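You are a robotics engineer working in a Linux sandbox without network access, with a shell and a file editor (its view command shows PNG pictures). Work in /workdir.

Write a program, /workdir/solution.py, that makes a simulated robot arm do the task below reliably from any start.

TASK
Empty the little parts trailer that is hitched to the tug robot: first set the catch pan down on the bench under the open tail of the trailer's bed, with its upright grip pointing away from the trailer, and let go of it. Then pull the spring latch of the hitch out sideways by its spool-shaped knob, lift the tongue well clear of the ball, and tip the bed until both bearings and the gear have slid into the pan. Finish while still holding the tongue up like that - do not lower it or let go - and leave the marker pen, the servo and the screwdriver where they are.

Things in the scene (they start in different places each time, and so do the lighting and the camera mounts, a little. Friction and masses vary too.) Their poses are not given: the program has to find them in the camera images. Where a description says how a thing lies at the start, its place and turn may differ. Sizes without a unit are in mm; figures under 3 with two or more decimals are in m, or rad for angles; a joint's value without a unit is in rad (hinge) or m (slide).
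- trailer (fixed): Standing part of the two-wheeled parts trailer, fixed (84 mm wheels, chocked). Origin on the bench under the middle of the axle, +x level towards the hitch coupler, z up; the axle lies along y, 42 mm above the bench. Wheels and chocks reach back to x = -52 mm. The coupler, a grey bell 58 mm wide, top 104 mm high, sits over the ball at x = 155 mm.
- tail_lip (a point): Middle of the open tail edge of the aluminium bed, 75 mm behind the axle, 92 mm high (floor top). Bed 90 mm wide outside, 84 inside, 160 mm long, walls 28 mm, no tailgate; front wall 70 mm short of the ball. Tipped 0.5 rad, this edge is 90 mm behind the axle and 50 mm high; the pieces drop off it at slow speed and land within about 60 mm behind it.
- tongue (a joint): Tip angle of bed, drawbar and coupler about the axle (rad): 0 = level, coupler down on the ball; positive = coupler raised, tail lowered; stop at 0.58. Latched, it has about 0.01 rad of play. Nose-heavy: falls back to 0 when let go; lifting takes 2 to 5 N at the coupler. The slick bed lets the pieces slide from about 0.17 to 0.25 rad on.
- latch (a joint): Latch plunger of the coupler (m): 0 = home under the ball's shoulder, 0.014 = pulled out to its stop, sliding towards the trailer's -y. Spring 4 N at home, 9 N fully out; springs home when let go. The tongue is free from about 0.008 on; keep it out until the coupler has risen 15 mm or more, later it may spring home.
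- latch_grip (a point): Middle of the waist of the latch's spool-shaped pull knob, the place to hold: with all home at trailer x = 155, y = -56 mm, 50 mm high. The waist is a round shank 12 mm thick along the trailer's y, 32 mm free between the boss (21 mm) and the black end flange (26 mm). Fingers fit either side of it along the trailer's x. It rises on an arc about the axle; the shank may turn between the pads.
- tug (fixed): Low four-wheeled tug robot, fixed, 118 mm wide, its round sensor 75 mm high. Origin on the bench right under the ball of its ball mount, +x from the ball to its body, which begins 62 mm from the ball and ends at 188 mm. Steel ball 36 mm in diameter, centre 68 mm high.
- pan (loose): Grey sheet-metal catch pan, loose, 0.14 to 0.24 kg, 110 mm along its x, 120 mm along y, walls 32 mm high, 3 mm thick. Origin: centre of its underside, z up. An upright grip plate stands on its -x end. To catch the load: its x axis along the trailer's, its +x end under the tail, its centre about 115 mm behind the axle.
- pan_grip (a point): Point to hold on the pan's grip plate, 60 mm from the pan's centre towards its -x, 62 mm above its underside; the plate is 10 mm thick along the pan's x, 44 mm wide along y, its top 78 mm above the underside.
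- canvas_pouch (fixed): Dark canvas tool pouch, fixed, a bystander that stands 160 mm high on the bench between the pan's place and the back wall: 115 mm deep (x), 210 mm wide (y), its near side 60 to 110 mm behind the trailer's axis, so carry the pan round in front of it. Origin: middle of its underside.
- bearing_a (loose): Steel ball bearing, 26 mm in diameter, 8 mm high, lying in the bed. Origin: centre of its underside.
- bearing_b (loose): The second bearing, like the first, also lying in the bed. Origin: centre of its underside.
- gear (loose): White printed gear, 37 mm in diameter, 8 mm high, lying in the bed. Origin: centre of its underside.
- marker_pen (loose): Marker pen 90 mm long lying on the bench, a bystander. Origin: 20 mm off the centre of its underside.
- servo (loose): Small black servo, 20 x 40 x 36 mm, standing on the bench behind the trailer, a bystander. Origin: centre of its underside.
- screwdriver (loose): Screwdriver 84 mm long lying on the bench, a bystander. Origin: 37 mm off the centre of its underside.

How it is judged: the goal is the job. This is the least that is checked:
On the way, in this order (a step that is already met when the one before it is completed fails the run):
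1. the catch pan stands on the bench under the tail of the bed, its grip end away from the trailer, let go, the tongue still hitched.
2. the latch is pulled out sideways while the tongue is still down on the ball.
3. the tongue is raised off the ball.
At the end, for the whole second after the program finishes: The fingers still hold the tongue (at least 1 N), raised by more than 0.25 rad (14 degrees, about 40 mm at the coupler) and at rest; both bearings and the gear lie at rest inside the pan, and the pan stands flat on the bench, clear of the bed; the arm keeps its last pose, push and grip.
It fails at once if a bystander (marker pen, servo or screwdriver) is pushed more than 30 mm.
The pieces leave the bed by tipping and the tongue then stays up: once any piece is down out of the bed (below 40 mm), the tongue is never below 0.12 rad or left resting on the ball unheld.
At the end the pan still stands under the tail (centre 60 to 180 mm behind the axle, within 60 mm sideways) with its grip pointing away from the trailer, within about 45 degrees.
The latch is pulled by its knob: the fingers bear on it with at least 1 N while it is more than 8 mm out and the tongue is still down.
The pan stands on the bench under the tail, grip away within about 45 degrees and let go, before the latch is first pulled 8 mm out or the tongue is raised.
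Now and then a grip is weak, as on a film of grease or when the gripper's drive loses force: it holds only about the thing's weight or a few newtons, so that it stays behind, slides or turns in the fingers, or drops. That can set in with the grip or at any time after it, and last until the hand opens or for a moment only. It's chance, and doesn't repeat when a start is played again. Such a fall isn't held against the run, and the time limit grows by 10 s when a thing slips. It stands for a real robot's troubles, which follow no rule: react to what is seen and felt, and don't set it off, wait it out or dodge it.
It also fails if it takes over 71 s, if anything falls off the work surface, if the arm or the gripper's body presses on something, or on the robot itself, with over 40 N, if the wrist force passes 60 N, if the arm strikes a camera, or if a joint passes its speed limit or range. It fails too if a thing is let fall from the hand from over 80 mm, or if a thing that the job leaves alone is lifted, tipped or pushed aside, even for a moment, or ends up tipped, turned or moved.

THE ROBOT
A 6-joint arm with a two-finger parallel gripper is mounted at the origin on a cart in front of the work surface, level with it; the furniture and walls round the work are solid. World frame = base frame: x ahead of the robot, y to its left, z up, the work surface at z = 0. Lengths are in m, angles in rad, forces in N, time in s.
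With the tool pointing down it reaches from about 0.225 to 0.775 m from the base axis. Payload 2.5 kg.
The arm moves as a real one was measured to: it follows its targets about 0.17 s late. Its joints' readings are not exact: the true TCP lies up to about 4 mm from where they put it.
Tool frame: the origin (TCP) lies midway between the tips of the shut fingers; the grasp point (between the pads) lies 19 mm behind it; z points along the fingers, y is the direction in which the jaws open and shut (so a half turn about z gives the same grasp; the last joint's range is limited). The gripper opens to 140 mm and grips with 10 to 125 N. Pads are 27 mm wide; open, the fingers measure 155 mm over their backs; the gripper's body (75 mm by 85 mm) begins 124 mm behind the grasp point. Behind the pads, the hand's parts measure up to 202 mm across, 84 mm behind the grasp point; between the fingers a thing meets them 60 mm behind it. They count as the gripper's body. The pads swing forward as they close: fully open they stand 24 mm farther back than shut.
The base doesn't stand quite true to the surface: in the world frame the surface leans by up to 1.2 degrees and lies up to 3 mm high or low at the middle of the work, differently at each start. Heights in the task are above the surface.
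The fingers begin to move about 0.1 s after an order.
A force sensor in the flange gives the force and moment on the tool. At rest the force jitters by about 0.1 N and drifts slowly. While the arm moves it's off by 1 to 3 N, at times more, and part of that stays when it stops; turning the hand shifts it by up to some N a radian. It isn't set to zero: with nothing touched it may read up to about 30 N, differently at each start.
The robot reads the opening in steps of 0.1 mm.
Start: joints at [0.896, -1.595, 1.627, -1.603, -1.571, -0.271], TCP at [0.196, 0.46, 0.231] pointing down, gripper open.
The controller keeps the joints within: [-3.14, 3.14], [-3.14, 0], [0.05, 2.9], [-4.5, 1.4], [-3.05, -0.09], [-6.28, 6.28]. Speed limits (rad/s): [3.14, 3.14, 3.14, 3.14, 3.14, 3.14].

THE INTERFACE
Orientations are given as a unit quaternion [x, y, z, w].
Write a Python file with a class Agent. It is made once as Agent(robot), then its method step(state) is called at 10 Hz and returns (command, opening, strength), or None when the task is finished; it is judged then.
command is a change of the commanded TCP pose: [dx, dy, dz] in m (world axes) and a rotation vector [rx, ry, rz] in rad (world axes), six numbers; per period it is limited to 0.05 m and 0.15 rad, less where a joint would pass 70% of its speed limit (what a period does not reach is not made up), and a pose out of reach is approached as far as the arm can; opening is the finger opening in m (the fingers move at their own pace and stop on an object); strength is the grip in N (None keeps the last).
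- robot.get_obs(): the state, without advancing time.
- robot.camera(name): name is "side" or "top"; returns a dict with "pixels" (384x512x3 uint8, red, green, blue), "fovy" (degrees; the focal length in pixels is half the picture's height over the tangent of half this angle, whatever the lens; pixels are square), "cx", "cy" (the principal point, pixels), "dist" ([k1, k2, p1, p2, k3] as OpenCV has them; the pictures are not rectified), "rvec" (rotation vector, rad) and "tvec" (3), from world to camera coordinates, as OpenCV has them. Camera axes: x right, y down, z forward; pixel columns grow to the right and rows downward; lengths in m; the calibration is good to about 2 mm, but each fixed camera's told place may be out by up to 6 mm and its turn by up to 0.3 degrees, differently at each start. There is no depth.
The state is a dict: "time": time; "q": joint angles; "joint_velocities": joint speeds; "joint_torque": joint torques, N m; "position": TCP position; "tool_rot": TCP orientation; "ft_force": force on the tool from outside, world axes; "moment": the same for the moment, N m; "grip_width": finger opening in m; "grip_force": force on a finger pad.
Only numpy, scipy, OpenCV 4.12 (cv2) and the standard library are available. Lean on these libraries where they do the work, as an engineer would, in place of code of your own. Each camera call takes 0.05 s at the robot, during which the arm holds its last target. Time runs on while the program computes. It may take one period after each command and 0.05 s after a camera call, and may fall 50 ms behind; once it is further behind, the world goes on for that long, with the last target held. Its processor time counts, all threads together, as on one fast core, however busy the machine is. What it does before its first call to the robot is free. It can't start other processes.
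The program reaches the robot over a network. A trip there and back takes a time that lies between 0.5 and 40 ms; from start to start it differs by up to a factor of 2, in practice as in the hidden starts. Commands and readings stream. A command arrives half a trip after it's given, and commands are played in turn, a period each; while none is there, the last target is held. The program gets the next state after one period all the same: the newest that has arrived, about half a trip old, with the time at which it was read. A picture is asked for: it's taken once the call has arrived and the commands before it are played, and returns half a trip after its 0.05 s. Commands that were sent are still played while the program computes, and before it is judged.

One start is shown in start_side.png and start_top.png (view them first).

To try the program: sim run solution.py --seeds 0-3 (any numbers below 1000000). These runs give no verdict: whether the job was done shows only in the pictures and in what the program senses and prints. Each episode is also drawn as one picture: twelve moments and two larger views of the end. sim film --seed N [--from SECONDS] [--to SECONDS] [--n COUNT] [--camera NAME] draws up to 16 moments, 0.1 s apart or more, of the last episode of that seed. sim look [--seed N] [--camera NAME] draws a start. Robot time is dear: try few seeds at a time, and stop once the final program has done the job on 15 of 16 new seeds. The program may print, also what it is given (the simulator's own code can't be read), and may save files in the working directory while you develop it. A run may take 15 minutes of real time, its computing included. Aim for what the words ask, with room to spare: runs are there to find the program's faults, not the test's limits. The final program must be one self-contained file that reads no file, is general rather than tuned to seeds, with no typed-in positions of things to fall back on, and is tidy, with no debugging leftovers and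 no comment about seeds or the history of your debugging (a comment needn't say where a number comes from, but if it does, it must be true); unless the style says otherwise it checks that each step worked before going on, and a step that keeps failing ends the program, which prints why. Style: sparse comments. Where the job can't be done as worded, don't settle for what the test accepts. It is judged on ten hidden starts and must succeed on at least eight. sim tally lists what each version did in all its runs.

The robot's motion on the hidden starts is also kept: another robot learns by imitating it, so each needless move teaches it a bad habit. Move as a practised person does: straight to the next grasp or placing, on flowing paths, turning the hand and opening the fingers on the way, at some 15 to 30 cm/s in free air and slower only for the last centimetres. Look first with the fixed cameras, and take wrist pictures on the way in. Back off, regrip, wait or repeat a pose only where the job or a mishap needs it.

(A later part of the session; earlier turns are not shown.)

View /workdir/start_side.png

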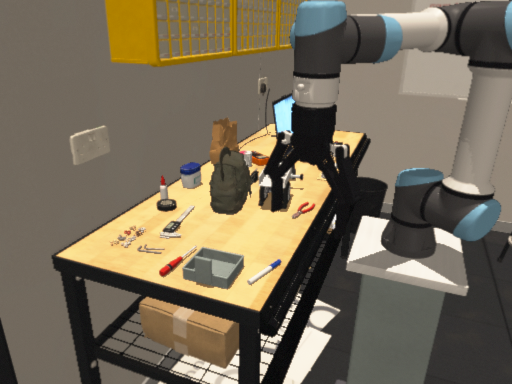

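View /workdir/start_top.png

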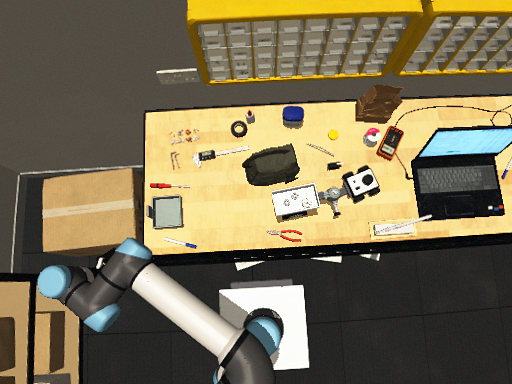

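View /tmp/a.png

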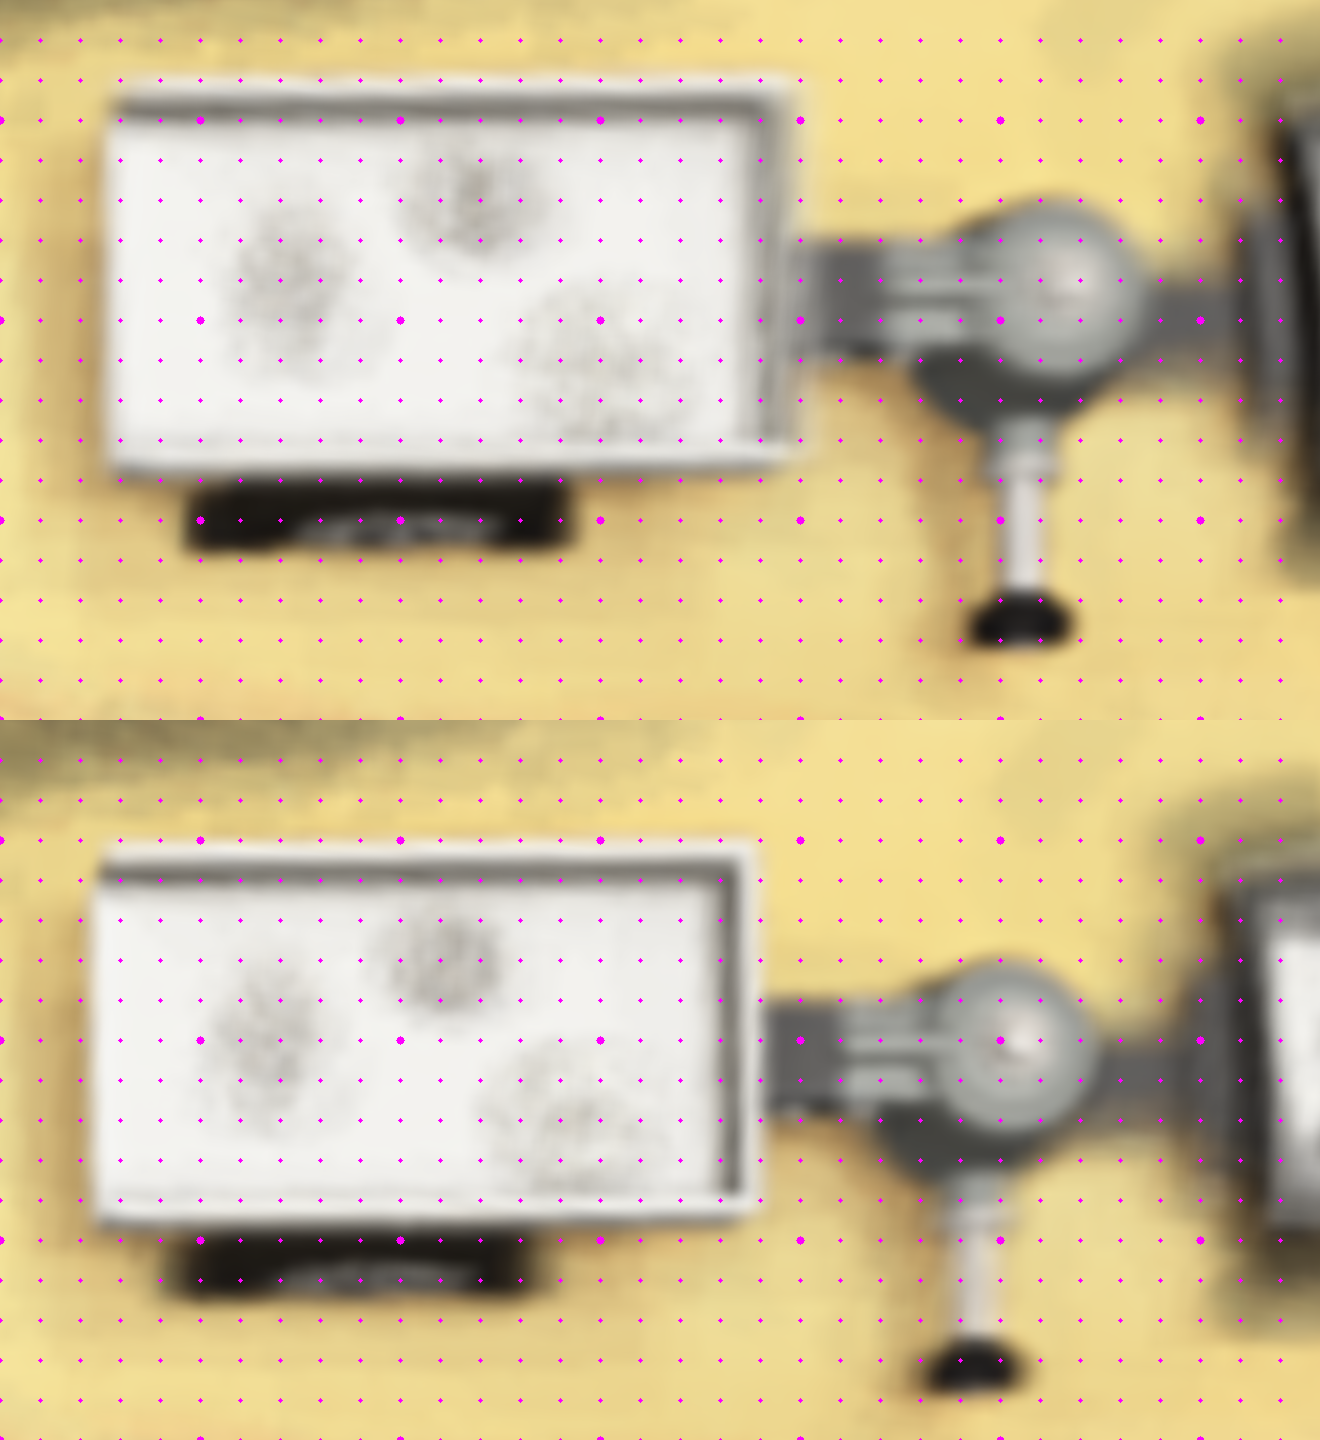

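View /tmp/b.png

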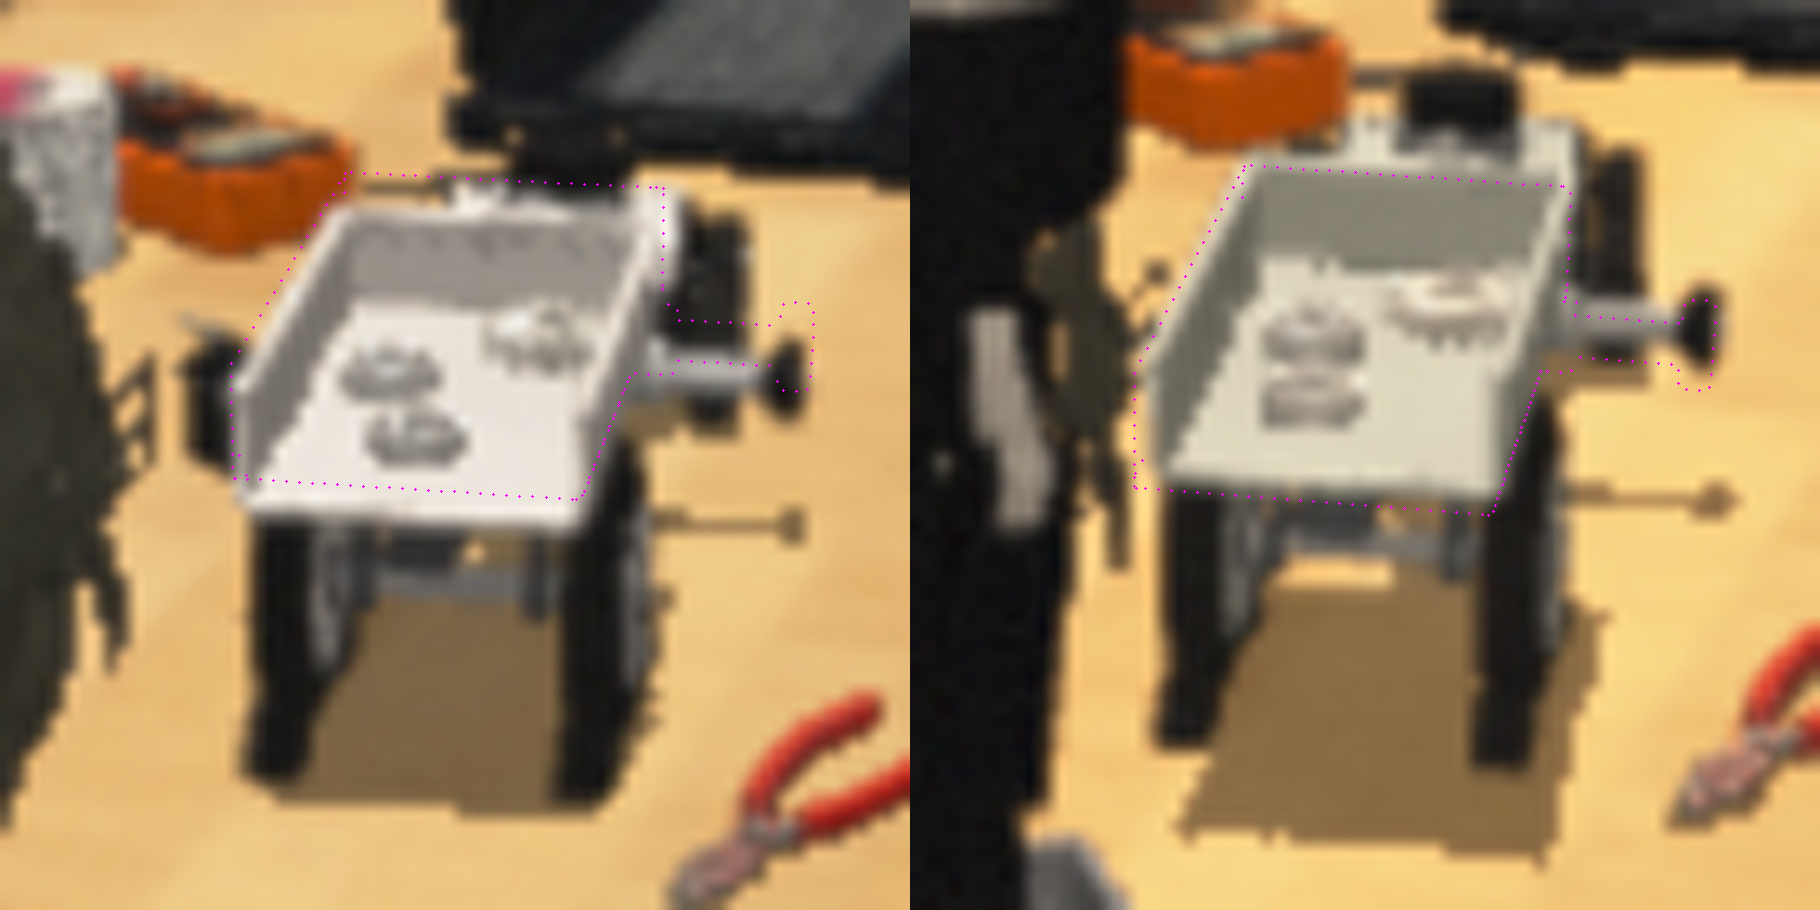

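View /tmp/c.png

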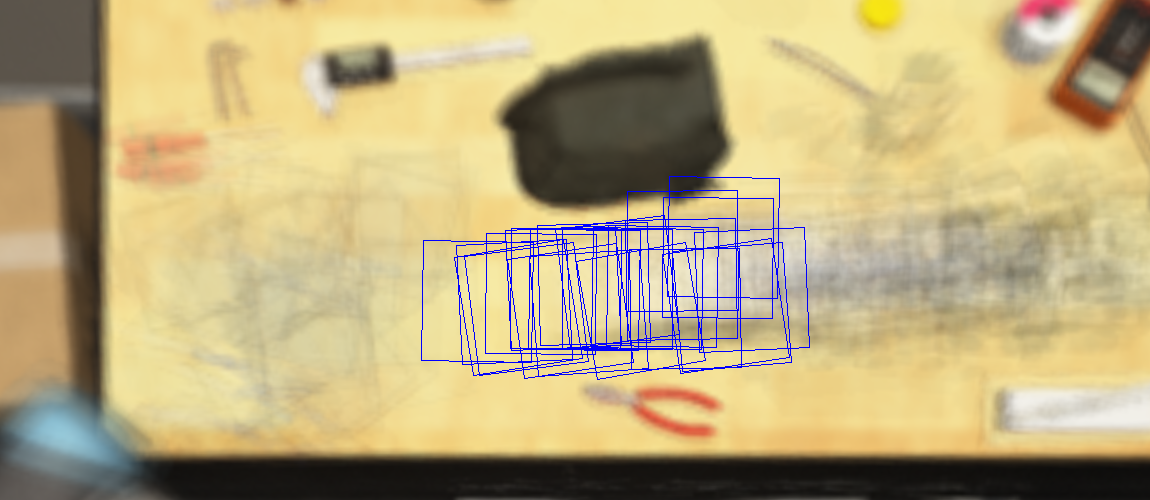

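```bash
cd /workdir; cat > solution.py <<'E'
"""Set the catch pan under the trailer's tail, pull the hitch latch and tip the bed.

Things are found by fitting their outlines in the two fixed cameras. The cameras and the lean of
the bench are registered to the arm by also sighting a finger while it holds the pan.
Poses are (x, y, z, yaw) in the bench frame, in which the bench top is z = 0.
"""
import itertools

import cv2
import numpy as np
from scipy.interpolate import BSpline
from scipy.optimize import least_squares
from scipy.spatial import cKDTree
from scipy.spatial.transform import Rotation

cv2.setNumThreads(1)

DT = 0.1
UP = np.array([0.0, 0.0, 1.0])
TRIES = 4


def mm(*values):
    return np.array(values) / 1000.0


def box(x, y, z):
    return mm(*itertools.product(x, y, z))


def circle(radius, n=16):
    a = np.linspace(0, 2 * np.pi, n, endpoint=False)
    return zip(radius * np.cos(a), radius * np.sin(a))


def drum(x, z, radius, ends):
    return mm(*[(x + a, y, z + b) for y in ends for a, b in circle(radius)])


# Shapes are lists of convex solids, each given by its corners.
PAN = [box((-55, 55), (-60, 60), (0, 32)), box((-65, -55), (-22, 22), (0, 78))]
BED = [box((-75, 85), (-45, 45), (89, 92)), box((-75, 85), (42, 45), (89, 120)),
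       box((-75, 85), (-45, -42), (89, 120)), box((82, 85), (-45, 45), (89, 120))]
KNOB = [drum(155, 50, 10.5, (-25, -40)), drum(155, 50, 6, (-40, -72)), drum(155, 50, 13, (-72, -79))]
CHASSIS = [mm(*[(155 + a, b, z) for r, z in ((29, 45), (21, 100)) for a, b in circle(r)]),
           drum(0, 42, 44, (-47, 47)), box((85, 155), (-15, 15), (70, 90))]
PAN_MIDDLE, BED_MIDDLE, FLANGE = mm(0, 0, 20), mm(5, 0, 100), mm(155, -74, 50)
AXLE, WAIST = mm(0, 0, 42), mm(155, -56, 50)
PAN_HOLD = mm(-60, 0, 43)
PAN_BEHIND_AXLE = 0.119
KNOB_DEPTH = 0.024
CARRY_HEIGHT = 0.042
TIP_ANGLE = 0.48

# The part of the bench that the arm reaches, as a grid.
CELL = 0.005
GRID = np.stack([*np.meshgrid(np.arange(0.28, 0.80, CELL), np.arange(-0.50, 0.62, CELL))], -1)
GRID = np.dstack([GRID, np.zeros(GRID.shape[:2])])


class Failure(Exception):
    pass


def rot_z(angle):
    c, s = np.cos(angle), np.sin(angle)
    return np.array([[c, -s, 0], [s, c, 0], [0, 0, 1]])


def place(points, pose):
    return points @ rot_z(pose[3]).T + pose[:3]


def relative(points, pose):
    return (points - pose[:3]) @ rot_z(pose[3])


def wrap(angle, period=2 * np.pi):
    return (angle + period / 2) % period - period / 2


def ease(u):
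    u = np.clip(u, 0, 1)
    return u * u * (3 - 2 * u)


def tipped(points, angle):
    return Rotation.from_rotvec([0, -angle, 0]).apply(points - AXLE) + AXLE


class Camera:
    """Projects bench points, given the camera's error and the bench's pose in the world."""

    def __init__(self, shot, error, bench):
        f = shot["pixels"].shape[0] / 2 / np.tan(np.radians(shot["fovy"]) / 2)
        self.matrix = np.array([[f, 0, shot["cx"]], [0, f, shot["cy"]], [0, 0, 1]])
        self.dist = np.asarray(shot["dist"], float)
        turn = cv2.Rodrigues(error[:3])[0]
        told = cv2.Rodrigues(np.asarray(shot["rvec"], float))[0]
        rotation = turn @ told @ bench[0]
        self.rvec = cv2.Rodrigues(rotation)[0]
        self.tvec = turn @ (told @ bench[1] + shot["tvec"]) + error[3:]
        self.centre = -rotation.T @ self.tvec

    def project(self, points):
        uv = cv2.projectPoints(points.reshape(-1, 3), self.rvec, self.tvec, self.matrix, self.dist)[0]
        return uv.reshape(*points.shape[:-1], 2)

    def cast(self, points):
        """Where the lines of sight through the points meet the bench."""
        return self.centre + (points - self.centre) * self.centre[2] / (self.centre[2] - points[:, 2:])


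class View(Camera):
    def __init__(self, name, shot, error, bench):
        super().__init__(shot, error, bench)
        self.name = name
        r, g, b = cv2.split(shot["pixels"].astype(np.float32))
        self.bright = (r + g + b) / 3
        # Wood stays yellow in shadow; the things on it are grey.
        self.yellow = np.maximum(0.25 * r + 0.75 * g - b, 0)
        self.grey = (b + 12) / (np.maximum(r, g) + 12)

    def flat(self, image):
        return sample(image, self.project(GRID))


def sample(image, uv):
    uv = uv.astype(np.float32)
    return cv2.remap(image, uv[..., 0], uv[..., 1], cv2.INTER_LINEAR, borderMode=cv2.BORDER_REPLICATE)


def outline(view, solids, pose, hiding=()):
    """Points on the free silhouette of the solids, a pixel apart, and their outward image normals."""
    hulls = []
    for solid in [*solids, *hiding]:
        uv = view.project(place(solid, pose))
        order = cv2.convexHull(uv.astype(np.float32), returnPoints=False)[:, 0]
        along = np.roll(uv[order], -1, 0) - uv[order]
        length = np.linalg.norm(along, axis=1)
        hulls.append((solid[order], uv[order], length, np.c_[along[:, 1], -along[:, 0]] / length[:, None]))
    points, normals = [], []
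    for i, (corners, _, length, normal) in enumerate(hulls[:len(solids)]):
        ends = np.r_[0, np.cumsum(length)]
        at = np.arange(0.5, ends[-1], 1.0)
        k = np.searchsorted(ends, at) - 1
        t = ((at - ends[k]) / length[k])[:, None]
        p = corners[k] * (1 - t) + np.roll(corners, -1, 0)[k] * t
        beside = view.project(place(p, pose)) + 1.5 * normal[k]
        free = np.ones(len(p), bool)
        for j, (_, uv, _, sides) in enumerate(hulls):
            if j != i:
                free &= (beside @ sides.T - (uv * sides).sum(1)).max(1) > 0.3
        points.append(p[free])
        normals.append(normal[k][free])
    return np.vstack(points), np.vstack(normals)


def find_edges(image, uv, normals, reach):
    """Offset and height of the strongest rise along each normal."""
    t = np.arange(-reach - 1, reach + 1.01, 0.25)
    profile = sample(image, uv[:, None] + t[:, None] * normals[:, None])
    rise, t = profile[:, 6:] - profile[:, :-6], t[3:-3]
    best = np.argmax(rise * (1 - 0.4 * (t / reach) ** 2), 1)
    height = rise[np.arange(len(best)), best]
    w = np.maximum(rise - 0.5 * height[:, None], 0) * (np.abs(t - t[best, None]) <= 1) + 1e-9
    return w @ t / w.sum(1), height


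def motion(view, points, pose, axes):
    """Pixel motion of the points per unit of each pose coordinate."""
    uv = view.project(place(points, pose))
    return np.stack([(view.project(place(points, pose + 1e-4 * np.eye(4)[k])) - uv) / 1e-4 for k in axes], -1)


def align(view, image, solids, pose, hiding=(), span=8):
    """Shift the pose by up to span pixels to where the outline lies on the most edges."""
    points, normals = outline(view, solids, pose, hiding)
    shifts = np.array(list(itertools.product(np.arange(-span, span + 0.1, 0.5), repeat=2)))
    uv = view.project(place(points, pose)) + shifts[:, None]
    score = np.clip(sample(image, uv + normals) - sample(image, uv - normals), -50, 50).sum(1)
    step = np.linalg.solve(motion(view, points.mean(0), pose, (0, 1)), shifts[np.argmax(score)])
    return pose + np.r_[step, 0, 0]


def fit(view, image, solids, pose, hiding=(), axes=(0, 1, 3), reaches=(3, 2, 1.5)):
    """Refine the pose; also returns the share of the outline that lies on an edge."""
    pose = np.array(pose, float)
    for reach in reaches:
        points, normals = outline(view, solids, pose, hiding)
        offset, height = find_edges(image, view.project(place(points, pose)), normals, reach)
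        w = np.clip((height - 5) / 25, 0, 1)
        jac = np.einsum("nik,ni->nk", motion(view, points, pose, axes), normals) * 1e-3
        system = np.vstack([w[:, None] * jac, 1e-3 * np.eye(len(axes))])
        wanted = np.r_[w * offset, np.zeros(len(axes))]
        step = least_squares(lambda x: system @ x - wanted, np.zeros(len(axes)), jac=lambda x: system,
                             loss="soft_l1", f_scale=0.2, max_nfev=15).x
        pose[list(axes)] += step * 1e-3
    return pose, np.mean((np.abs(jac @ step - offset) < 0.8) & (w > 0.4))


def search(view, solids, yaws, near=None):
    """For each yaw, the score and pose at which the silhouette best matches a grey patch."""
    grey = view.flat(view.grey)
    wood = np.percentile(grey, 30)
    grey = np.clip((grey - wood - 0.08) / 0.15, 0, 1).astype(np.float32)
    middle = GRID.mean((0, 1)) if near is None else near
    allowed = (np.linalg.norm(GRID - middle, axis=2) < (np.inf if near is None else 0.15)).astype(np.uint8)
    found = []
    for yaw in yaws:
        casts = [(view.cast(place(s, np.r_[middle, yaw])) - middle)[:, :2] / CELL for s in solids]
        half = int(max(np.abs(c).max() for c in casts)) + 5
        shape = np.zeros((2 * half + 1,) * 2, np.uint8)
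        for c in casts:
            cv2.fillConvexPoly(shape, cv2.convexHull(np.round(c + half).astype(np.int32)), 1)
        ring = cv2.dilate(shape, np.ones((7, 7), np.uint8)) - shape
        kernel = (shape / shape.sum() - ring / ring.sum()).astype(np.float32)
        _, score, _, (i, j) = cv2.minMaxLoc(cv2.filter2D(grey, -1, kernel), allowed)
        found.append((score, np.r_[GRID[j, i], yaw]))
    return sorted(found, key=lambda f: -f[0])


def best_fit(view, solids, guesses, hiding=()):
    fits = [fit(view, view.yellow, solids, g, hiding, reaches=(4, 3, 2, 1.5)) for g in guesses]
    return max(fits, key=lambda f: f[1])


def find_trailer(top):
    rough = search(top, BED, np.radians(np.arange(-130, -49, 5)))
    return best_fit(top, BED + KNOB, [pose for _, pose in rough[:2]], CHASSIS)


def find_pan(view, yaws, near=None):
    return best_fit(view, PAN, [pose for _, pose in search(view, PAN, yaws, near)[:4]])


def find_clutter(top, trailer, pan):
    """Bench points covered by the pouch, and by anything at all but the trailer and the pan."""
    yellow, bright = top.flat(top.yellow), top.flat(top.bright)
    covered = (yellow < 0.4 * np.percentile(yellow, 70)).astype(np.uint8)
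    for solids, pose in ((BED + CHASSIS, trailer), (PAN, pan)):
        cells = (top.cast(place(np.vstack(solids), pose)) - GRID[0, 0])[:, :2] / CELL
        hull = cv2.convexHull(np.round(cells).astype(np.int32))
        cv2.fillConvexPoly(covered, hull, 0)
        cv2.polylines(covered, [hull], True, 0, 3)
    local = relative(GRID, trailer)
    beyond = (local[..., 1] > 0.03) & (local[..., 1] < 0.2) & (local[..., 0] < 0.15)
    dark = covered & beyond & (bright < 0.55 * np.percentile(bright, 70))
    count, labels, stats, _ = cv2.connectedComponentsWithStats(dark)
    if count < 2 or stats[1:, cv2.CC_STAT_AREA].max() * CELL ** 2 < 0.004:
        raise Failure("the pouch was not found")
    return GRID[labels == 1 + np.argmax(stats[1:, cv2.CC_STAT_AREA])], GRID[covered > 0]


def clearance(points, pose):
    """Distance from the pan's footprint to the nearest of the points; negative if they overlap."""
    d = np.abs(relative(points, pose)[:, :2]) - mm(55, 60)
    return (np.linalg.norm(np.maximum(d, 0), axis=1) + np.minimum(d.max(1), 0)).min()


def finger_solids(width, side):
    """In the hand's frame (x across the jaws): the tip of one pad, and the fingers above it."""
    half = 500 * width
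    pad = box((side * half, side * (half + 7.5)), (-13.5, 13.5), (0, 34))
    return [pad], [box((-half - 7.5, half + 7.5), (-13.5, 13.5), (34, 90))]


class Scene:
    """Joint estimate of both cameras' errors, the bench's lean and height, the trailer and the pan."""

    ERROR = {"top": slice(0, 6), "side": slice(6, 12)}
    SPREAD = np.r_[np.tile([0.0025] * 3 + [0.004] * 3, 2), 0.01, 0.01, 0.003]
    MIDDLE = GRID.mean((0, 1))

    def __init__(self):
        self.x = np.zeros(20)
        self.shots, self.sightings, self.touches = {}, [], []

    def bench(self, x=None):
        x = self.x if x is None else x
        lean = cv2.Rodrigues(np.r_[x[12:14], 0])[0]
        return lean, self.MIDDLE + x[14] * UP - lean @ self.MIDDLE

    def to_world(self, point):
        lean, origin = self.bench()
        return lean @ point + origin

    def to_bench(self, point, x=None):
        lean, origin = self.bench(x)
        return (point - origin) @ lean

    def trailer(self, x=None):
        x = self.x if x is None else x
        return np.r_[x[15:17], 0, x[17]]

    def pan(self, yaw, x=None):
        x = self.x if x is None else x
        return np.r_[x[18:20], 0, yaw]

    def view(self, name, shot):
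        self.shots[name] = shot
        return View(name, shot, self.x[self.ERROR[name]], self.bench())

    def sight(self, view, seen, expected, pixels=0.25):
        """Record that the bench point expected(x) appears where the view puts the point seen."""
        self.sightings.append((view.name, view.project(seen), expected, pixels))

    def residuals(self, x):
        bench = self.bench(x)
        cameras = {n: Camera(s, x[self.ERROR[n]], bench) for n, s in self.shots.items()}
        errors = [(cameras[n].project(expected(x)) - uv) / pixels for n, uv, expected, pixels in self.sightings]
        return np.concatenate([x[:15] / self.SPREAD, *errors, [touch(x) for touch in self.touches]])

    def solve(self):
        self.x = least_squares(self.residuals, self.x, loss="soft_l1", f_scale=2.5, x_scale=0.01,
                               xtol=1e-4, max_nfev=8).x


def spline(corners, n=120):
    k = min(2, len(corners) - 1)
    knots = np.r_[[0] * k, np.linspace(0, 1, len(corners) - k + 1), [1] * k]
    points = BSpline(knots, np.array(corners), k)(np.linspace(0, 1, n))
    arc = np.r_[0, np.cumsum(np.linalg.norm(np.diff(points, axis=0), axis=1) + 1e-9)]
    even = np.linspace(0, arc[-1], n)
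    return np.column_stack([np.interp(even, arc, c) for c in points.T]), arc[-1]


def turned(share):
    """Share of the hand's turn that is made after a share of the path."""
    return ease((share - 0.1) / 0.65)


def schedule(points, length, speed, end_speed):
    """Shares of the path for each period, slowing for bends and for the end."""
    arc = np.linspace(0, length, len(points))
    ds = arc[1]
    bend = np.r_[0, np.linalg.norm(np.diff(points, 2, axis=0), axis=1), 0] / ds ** 2
    v = np.minimum(speed, np.sqrt(0.9 / (bend + 1e-6)))
    v[0], v[-1] = 0, end_speed
    gap = arc[:, None] - arc
    v = np.sqrt((v ** 2 + 2 * np.where(gap > 0, 0.7 * gap, -0.35 * gap)).min(1))
    t = np.r_[0, np.cumsum(2 * ds / (v[1:] + v[:-1]))]
    return np.interp(np.linspace(0, t[-1], int(np.ceil(t[-1] / DT)) + 1)[1:], t, arc / length)


class Agent:
    def __init__(self, robot):
        self.robot = robot
        self.scene = Scene()
        self.script = self.job()
        self.target = None
        self.opening, self.strength = 0.14, 15.0
        self.registered = False

    def step(self, state):
        self.state = state
        if self.target is None:
            self.target = np.array(state["position"], float)
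            self.attitude = Rotation.from_quat(state["tool_rot"])
        target, attitude = self.target.copy(), self.attitude
        try:
            next(self.script)
        except StopIteration:
            return None
        except Failure as failure:
            print("Stopped:", failure)
            return None
        return np.r_[self.target - target, (self.attitude * attitude.inv()).as_rotvec()], self.opening, self.strength

    # Sensing

    @property
    def force(self):
        return np.array(self.state["ft_force"], float)

    @property
    def width(self):
        return self.state["grip_width"]

    @property
    def hand(self):
        """Measured pose of the hand; its yaw is the direction across the jaws."""
        jaws = Rotation.from_quat(self.state["tool_rot"]).apply([0, 1, 0])
        return np.r_[self.scene.to_bench(self.state["position"]), np.arctan2(jaws[1], jaws[0])]

    @property
    def aim(self):
        return self.scene.to_bench(self.target)

    def look(self, name):
        return self.scene.view(name, self.robot.camera(name))

    def survey(self):
        scene = self.scene
        top, side = self.look("top"), self.look("side")
        trailer, quality = find_trailer(top)
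        if quality < 0.55:
            raise Failure("the trailer was not found")
        pan, quality = find_pan(top, trailer[3] + np.radians(np.arange(-80, 81, 10)))
        if quality < 0.6:
            raise Failure("the pan was not found")
        scene.x[15:] = *trailer[[0, 1, 3]], *pan[:2]
        for point in (BED_MIDDLE, FLANGE):
            scene.sight(top, place(point, trailer), lambda x, p=point: place(p, scene.trailer(x)))
        again, quality = fit(side, side.yellow, PAN, align(side, side.yellow, PAN, pan))
        for view, pose in [(top, pan)] + [(side, again)] * int(quality > 0.55):
            scene.sight(view, place(PAN_MIDDLE, pose), lambda x: place(PAN_MIDDLE, scene.pan(pan[3], x)))
        self.clutter = [relative(points, trailer) for points in find_clutter(top, trailer, pan)]
        scene.solve()
        return scene.pan(pan[3])

    def sight_finger(self, side, tcp, yaw, width):
        scene = self.scene
        hand = np.r_[scene.to_bench(tcp), yaw]
        pad, above = finger_solids(width, np.sign(relative(side.centre, hand)[0]))
        middle = pad[0].mean(0)
        u, v = side.project(place(middle, hand)).astype(int)
        black = np.percentile(side.bright[v - 12:v + 12, u - 12:u + 12], 4)
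        rough = align(side, np.minimum(side.bright, black + 25), pad, hand, above, span=6)
        seen, quality = fit(side, side.bright, pad, rough, above, (0, 1), (1, 1))
        if quality > 0.5:
            scene.sight(side, place(middle, seen), lambda x: place(middle, np.r_[scene.to_bench(tcp, x), yaw]))

    def sight_knob(self, side, span):
        scene = self.scene
        rough = align(side, side.yellow, KNOB, scene.trailer(), BED, span)
        rough = align(side, side.bright, KNOB[2:], rough, span=1.5)
        seen, quality = fit(side, side.bright, KNOB[2:], rough, (), (0, 1), (1, 1))
        if quality > 0.5:
            scene.sight(side, place(FLANGE, seen), lambda x: place(FLANGE, scene.trailer(x)))

    def held_pan(self, side, guess, span):
        fingers = [box((-80, -40), (-22, 22), (60, 250))]
        return fit(side, side.yellow, PAN, align(side, side.yellow, PAN, guess, fingers, span), fingers,
                   reaches=(2, 1.5, 1.5))

    def register(self, side, pan, tcp, yaw, width):
        """Tie the cameras to the arm from a picture of the fingers shut on the standing pan."""
        scene = self.scene

        def squeezed(x):
            before = scene.pan(pan[3], x)
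            push = relative(scene.to_bench(tcp, x), before)[0] - PAN_HOLD[0]
            return np.r_[place(np.array([push, 0, 0]), before), pan[3]]

        self.sight_finger(side, tcp, yaw, width)
        seen, quality = self.held_pan(side, squeezed(scene.x), 6)
        if quality > 0.5:
            scene.sight(side, place(PAN_MIDDLE, seen), lambda x: place(PAN_MIDDLE, squeezed(x)), 0.4)
        self.sight_knob(side, 7)
        scene.solve()
        self.registered = True
        return squeezed(scene.x)

    # Moving

    def wait(self, periods):
        for _ in range(periods):
            yield

    def settle(self, tolerance=0.002):
        for _ in range(6):
            if np.linalg.norm(self.target - self.state["position"]) < tolerance:
                return
            yield

    def move(self, corners, yaw=None, speed=0.28, end_speed=0.0, stop=None):
        """Follow a rounded path through bench points; returns False if stop() or a knock ends it."""
        points, length = spline([self.target, *map(self.scene.to_world, corners)])
        start, turn = self.attitude, np.zeros(3)
        if yaw is not None:
            yaw = self.hand[3] + wrap(yaw - self.hand[3], np.pi)
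            goal = Rotation.from_matrix(self.scene.bench()[0]) * Rotation.from_euler("xz", [np.pi, yaw + np.pi / 2])
            turn = (goal * start.inv()).as_rotvec()
        speed = min(speed, 0.55 * length / (np.linalg.norm(turn) + 1e-6))
        free = self.force
        for share in schedule(points, length, speed, end_speed):
            self.target = np.array([np.interp(share, np.linspace(0, 1, len(points)), c) for c in points.T])
            self.attitude = Rotation.from_rotvec(turn * turned(share)) * start
            yield
            if np.linalg.norm(self.force - free) > 10:
                self.target = np.array(self.state["position"], float)
                return False
            if stop and stop():
                return False
            free += 0.3 * (self.force - free)
        return True

    def close(self, strength):
        self.opening, self.strength = 0.0, strength
        for _ in range(10):
            before = self.width
            yield
            if self.width < 0.004 or (self.state["grip_force"] > 0.5 and before - self.width < 0.002):
                return

    def release(self, opening):
        self.opening = opening
        for _ in range(8):
            yield
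            if self.width > min(opening - 0.004, 0.024):
                return

    # The pan

    def pan_goal(self):
        """The pan's place under the tail, set a little aside if the pouch or other clutter is close."""
        pouch, everything = self.clutter

        def merit(aside):
            pose = np.array([-PAN_BEHIND_AXLE, aside, 0, 0])
            beside = everything[np.abs(everything[:, 1]) > 0.045]
            return min(clearance(pouch, pose) - 0.004, clearance(beside, pose), 0.012) - 0.1 * abs(aside)

        trailer = self.scene.trailer()
        aside = max(np.arange(-0.014, 0.0081, 0.002), key=merit)
        return np.r_[place(np.array([-PAN_BEHIND_AXLE, aside, 0]), trailer), trailer[3]]

    def carry_path(self, pan, goal, hold):
        """The shortest of a family of arcs that keeps the pan clear of the pouch."""
        trailer = self.scene.trailer()
        pouch = place(self.clutter[0], trailer)
        tree = cKDTree(pouch)
        rim = mm(*[(x, y, 0) for x in np.linspace(-55, 55, 7) for y in np.linspace(-60, 60, 7)
                   if abs(x) == 55 or abs(y) == 60])
        start, end = self.aim, place(hold, goal)
        front = -rot_z(trailer[3])[:, 1]
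        wanted = min(0.022, clearance(pouch, pan), clearance(pouch, goal))
        shares = np.linspace(0, 1, 40)
        rims = np.array([(rim - hold) @ rot_z(pan[3] + wrap(goal[3] - pan[3]) * turned(s)).T for s in shares])
        options = []
        for first, last in itertools.product((0, 0.02, 0.04, 0.07, 0.1, 0.14), (0, 0.02, 0.045)):
            corners = [start + 0.018 * UP, start + CARRY_HEIGHT * UP]
            if first or last:
                corners += [0.9 * start + 0.1 * end + first * front + CARRY_HEIGHT * UP,
                            0.2 * start + 0.8 * end + last * front + CARRY_HEIGHT * UP]
            corners += [end + CARRY_HEIGHT * UP, end + 0.018 * UP, end + 0.004 * UP]
            points, length = spline([start, *corners], len(shares))
            gap = tree.query((points[:, None] + rims) * [1, 1, 0], distance_upper_bound=0.03)[0].min()
            options.append((length + 20 * max(0, wanted - gap), corners))
        return min(options, key=lambda o: o[0])[1]

    def holds_pan(self):
        return 0.006 < self.width < 0.016

    def grasp_pan(self, pan):
        self.opening = 0.046
        grip = place(PAN_HOLD, pan)
        over = max(0.07, min(0.13, self.aim[2] - grip[2]))
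        if not (yield from self.move([grip + over * UP, grip + 0.05 * UP, grip], pan[3])):
            return False
        yield from self.settle(0.004)
        yield from self.close(14)
        return self.holds_pan()

    def set_down(self):
        """Creep down until the bench carries the pan."""
        free = self.force[2]
        for _ in range(25):
            self.target = self.target - 0.0008 * UP
            yield
            if not self.holds_pan() or self.force[2] - free > 3.5:
                break
            free += 0.3 * (self.force[2] - free)
        self.target[2] = self.state["position"][2] + 0.0003

    def deliver_pan(self, pan):
        """One try at bringing the pan to its place; returns whether it stands there."""
        scene = self.scene
        if not (yield from self.grasp_pan(pan)):
            return False
        picked = self.state["position"]
        if not self.registered:
            pan = self.register(self.look("side"), pan, picked, self.hand[3], self.width)
        hold = relative(self.aim, pan)
        hold[0] = PAN_HOLD[0]
        goal = self.pan_goal()
        if (yield from self.move(self.carry_path(pan, goal, hold), goal[3], 0.24, 0.008,
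                                 stop=lambda: not self.holds_pan())):
            yield from self.set_down()
        if not self.holds_pan():
            return False
        yield
        side = self.look("side")
        tcp, yaw, width = self.state["position"], self.hand[3], self.width
        self.opening = 0.04
        yield
        self.sight_finger(side, tcp, yaw, width)
        self.sight_knob(side, 3)
        seen, quality = self.held_pan(side, goal, 6)
        scene.solve()
        yield from self.release(0.04)
        error = relative(seen[:3], goal)
        self.note = (error, seen[3] - goal[3], quality, scene.to_bench(tcp)[2] - scene.to_bench(picked)[2])
        return quality > 0.45 and np.abs(error).max() < 0.01 and abs(wrap(seen[3] - goal[3])) < 0.12

    def job(self):
        pan = self.survey()
        ok = yield from self.deliver_pan(pan)
        print(ok, self.note)
        yield from self.tip()
E
cat > devtail.py <<'E'

import pickle as _pk, time as _tm
_Base=Agent
class _Rob:
    def __init__(s,r,a): s.r,s.a=r,a
    def camera(s,n):
        c=s.r.camera(n); s.a.P.append((s.a.state['time'],n,c,s.a.state,s.a.scene.x.copy())); return c
    def get_obs(s): return s.r.get_obs()
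class Agent(_Base):
    def __init__(s,robot):
        s.L=[];s.P=[];s.N={};super().__init__(_Rob(robot,s))
    def step(s,st):
        t=_tm.process_time()
        try: out=super().step(st)
        except Exception:
            import traceback;print(traceback.format_exc());out=None
        g=s.script;names=[]
        while g is not None and hasattr(g,'gi_code'): names.append(g.gi_code.co_name);g=g.gi_yieldfrom
        s.L.append(dict(st,cmd=s.target.copy(),tag='/'.join(n[:9] for n in names[-2:]).ljust(18),cpu=_tm.process_time()-t))
        if out is None:
            name='%d'%(s.P[0][2]['tvec'][1]*1e5);print('log',name,'slow',[(round(l['time'],1),round(l['cpu'],2)) for l in s.L if l['cpu']>.1])
            _pk.dump((s.L,s.P,s.scene.x,s.N),open('/workdir/log/r_%s.pkl'%name,'wb'))
        return out
E
cat > tip_probe.py <<'E'
    def tip(s):
        tr=s.scene.trailer(); W=lambda *a: place(mm(*a),tr); R=rot_z(tr[3])
        a=s.aim; s.opening=.04
        ok=yield from s.move([a+.05*UP,W(-150,-25,160),W(150,-62,165),W(155,-56,100),W(155,-56,26)],tr[3])
        yield from s.settle(); yield
        f0=s.force; base=s.target.copy(); s.look('side'); F=lambda:(s.force-f0)@R
        yield from s.close(12); yield from s.wait(2)
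        print('knob',ok,s.width,F())
        for i in range(8):
            s.target=s.target+R[:,0]*np.clip(F()[0]*1e-4,-.001,.001); yield
        print('dx',(s.target-base)@R*1e3)
        s.opening=.016; yield from s.wait(3); res=[]
        for sg,th in((1,4),(-1,3)):
            f1=F()[1]
            for i in range(30):
                s.target=s.target+R[:,1]*.0005*sg; yield
                if -(F()[1]-f1)*sg>th: break
            res.append(((s.state['position']-base)@R)[1]*1e3)
            s.target=s.target-R[:,1]*.003*sg; yield from s.wait(4)
        print('limits',res,'mid',np.mean(res))
        yield from s.close(25); yield
        f0=s.force
        for i in range(25):
            s.target=s.target-R[:,1]*(.0025 if i<4 else .001); yield
            if F()[1]>14: break
        s.target=s.target+R[:,1]*.003; yield from s.wait(2)
        prev=0
        for i in range(1,31):
            an=.48*ease(i/30); s.target=s.target+R@(tipped(WAIST,an)-tipped(WAIST,prev)); prev=an; yield
            if np.abs(F()).max()>30: print('abort'); return
        for i in range(4):
            yield from s.wait(3); s.look('side'); s.look('top')
E
cat solution.py devtail.py tip_probe.py > dev.py; sim run dev.py --seeds 0-3
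```

```text
seed 0: ran (21.67 s, 0.13 s of it while the program computed)
  peaks (forces smoothed over 0.04 s; joint_speed as a share of its limit): {'wrist_N': 39.13, 'joint_speed': 0.19}
  printed:
    True (array([ 0.00207355, -0.00114045,  0.        ]), np.float64(0.006480017547975336), np.float64(0.8285714285714286), np.float64(-0.00021211904835966022))
    knob True 0.024310000000000002 [ 6.53808121  0.05670246 -1.44103663]
    dx [9.14830865e-01 6.21242350e-14 0.00000000e+00]
    limits [np.float64(0.1975718242192876), np.float64(-11.716490778904125)] mid -5.759459477342419
    log 51448 slow [(0.0, 0.17)]
seed 1: ran (20.95 s, 0.13 s of it while the program computed)
  peaks (forces smoothed over 0.04 s; joint_speed as a share of its limit): {'wrist_N': 29.93, 'joint_speed': 0.21}
  printed:
    True (array([ 0.00130941, -0.00118666,  0.        ]), np.float64(-0.0011675878320611677), np.float64(0.75), np.float64(8.626012205666111e-05))
    knob True 0.024310000000000002 [13.97398551 -0.0897103  -2.39009725]
    dx [ 2.65333237e+00 -5.74601387e-14  0.00000000e+00]
    limits [np.float64(0.2093816019585766), np.float64(-10.18998884337446)] mid -4.990303620707942
    log 48282 slow [(0.0, 0.16)]
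seed 2: ran (21.05 s, 0.12 s of it while the program computed)
  peaks (forces smoothed over 0.04 s; joint_speed as a share of its limit): {'wrist_N': 34.35, 'joint_speed': 0.21}
  printed:
    True (array([0.00248461, 0.00195264, 0.        ]), np.float64(-0.0170600300080066), np.float64(0.8349514563106796), np.float64(0.03177296364411923))
    knob True 0.01133 [ 2.0233908   0.49804138 -0.1287341 ]
    dx [1.66423631e-01 3.65301112e-15 0.00000000e+00]
    limits [np.float64(4.203630403526526), np.float64(-0.7161543408120387)] mid 1.743738031357244
    log 49852 slow [(0.0, 0.16)]
seed 3: ran (5.53 s, 0.12 s of it while the program computed)
  peaks (forces smoothed over 0.04 s; joint_speed as a share of its limit): {'wrist_N': 3.3, 'joint_speed': 0.23}
  printed:
    Traceback (most recent call last):
      File "/workdir/dev.py", line 615, in step
        try: out=super().step(st)
                 ~~~~~~~~~~~~^^^^
      File "/workdir/dev.py", line 362, in step
        next(self.script)
        ~~~~^^^^^^^^^^^^^
      File "/workdir/dev.py", line 600, in job
        print(ok, self.note)
                  ^^^^^^^^^
    AttributeError: 'Agent' object has no attribute 'note'
    
    log 49340 slow [(0.0, 0.16)]
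seed 0 drawn, picture: /workdir/pics/film_30_0.png
seed 1 drawn, picture: /workdir/pics/film_30_1.png
seed 2 drawn, picture: /workdir/pics/film_30_2.png
seed 3 drawn, picture: /workdir/pics/film_30_3.png
4 run
```

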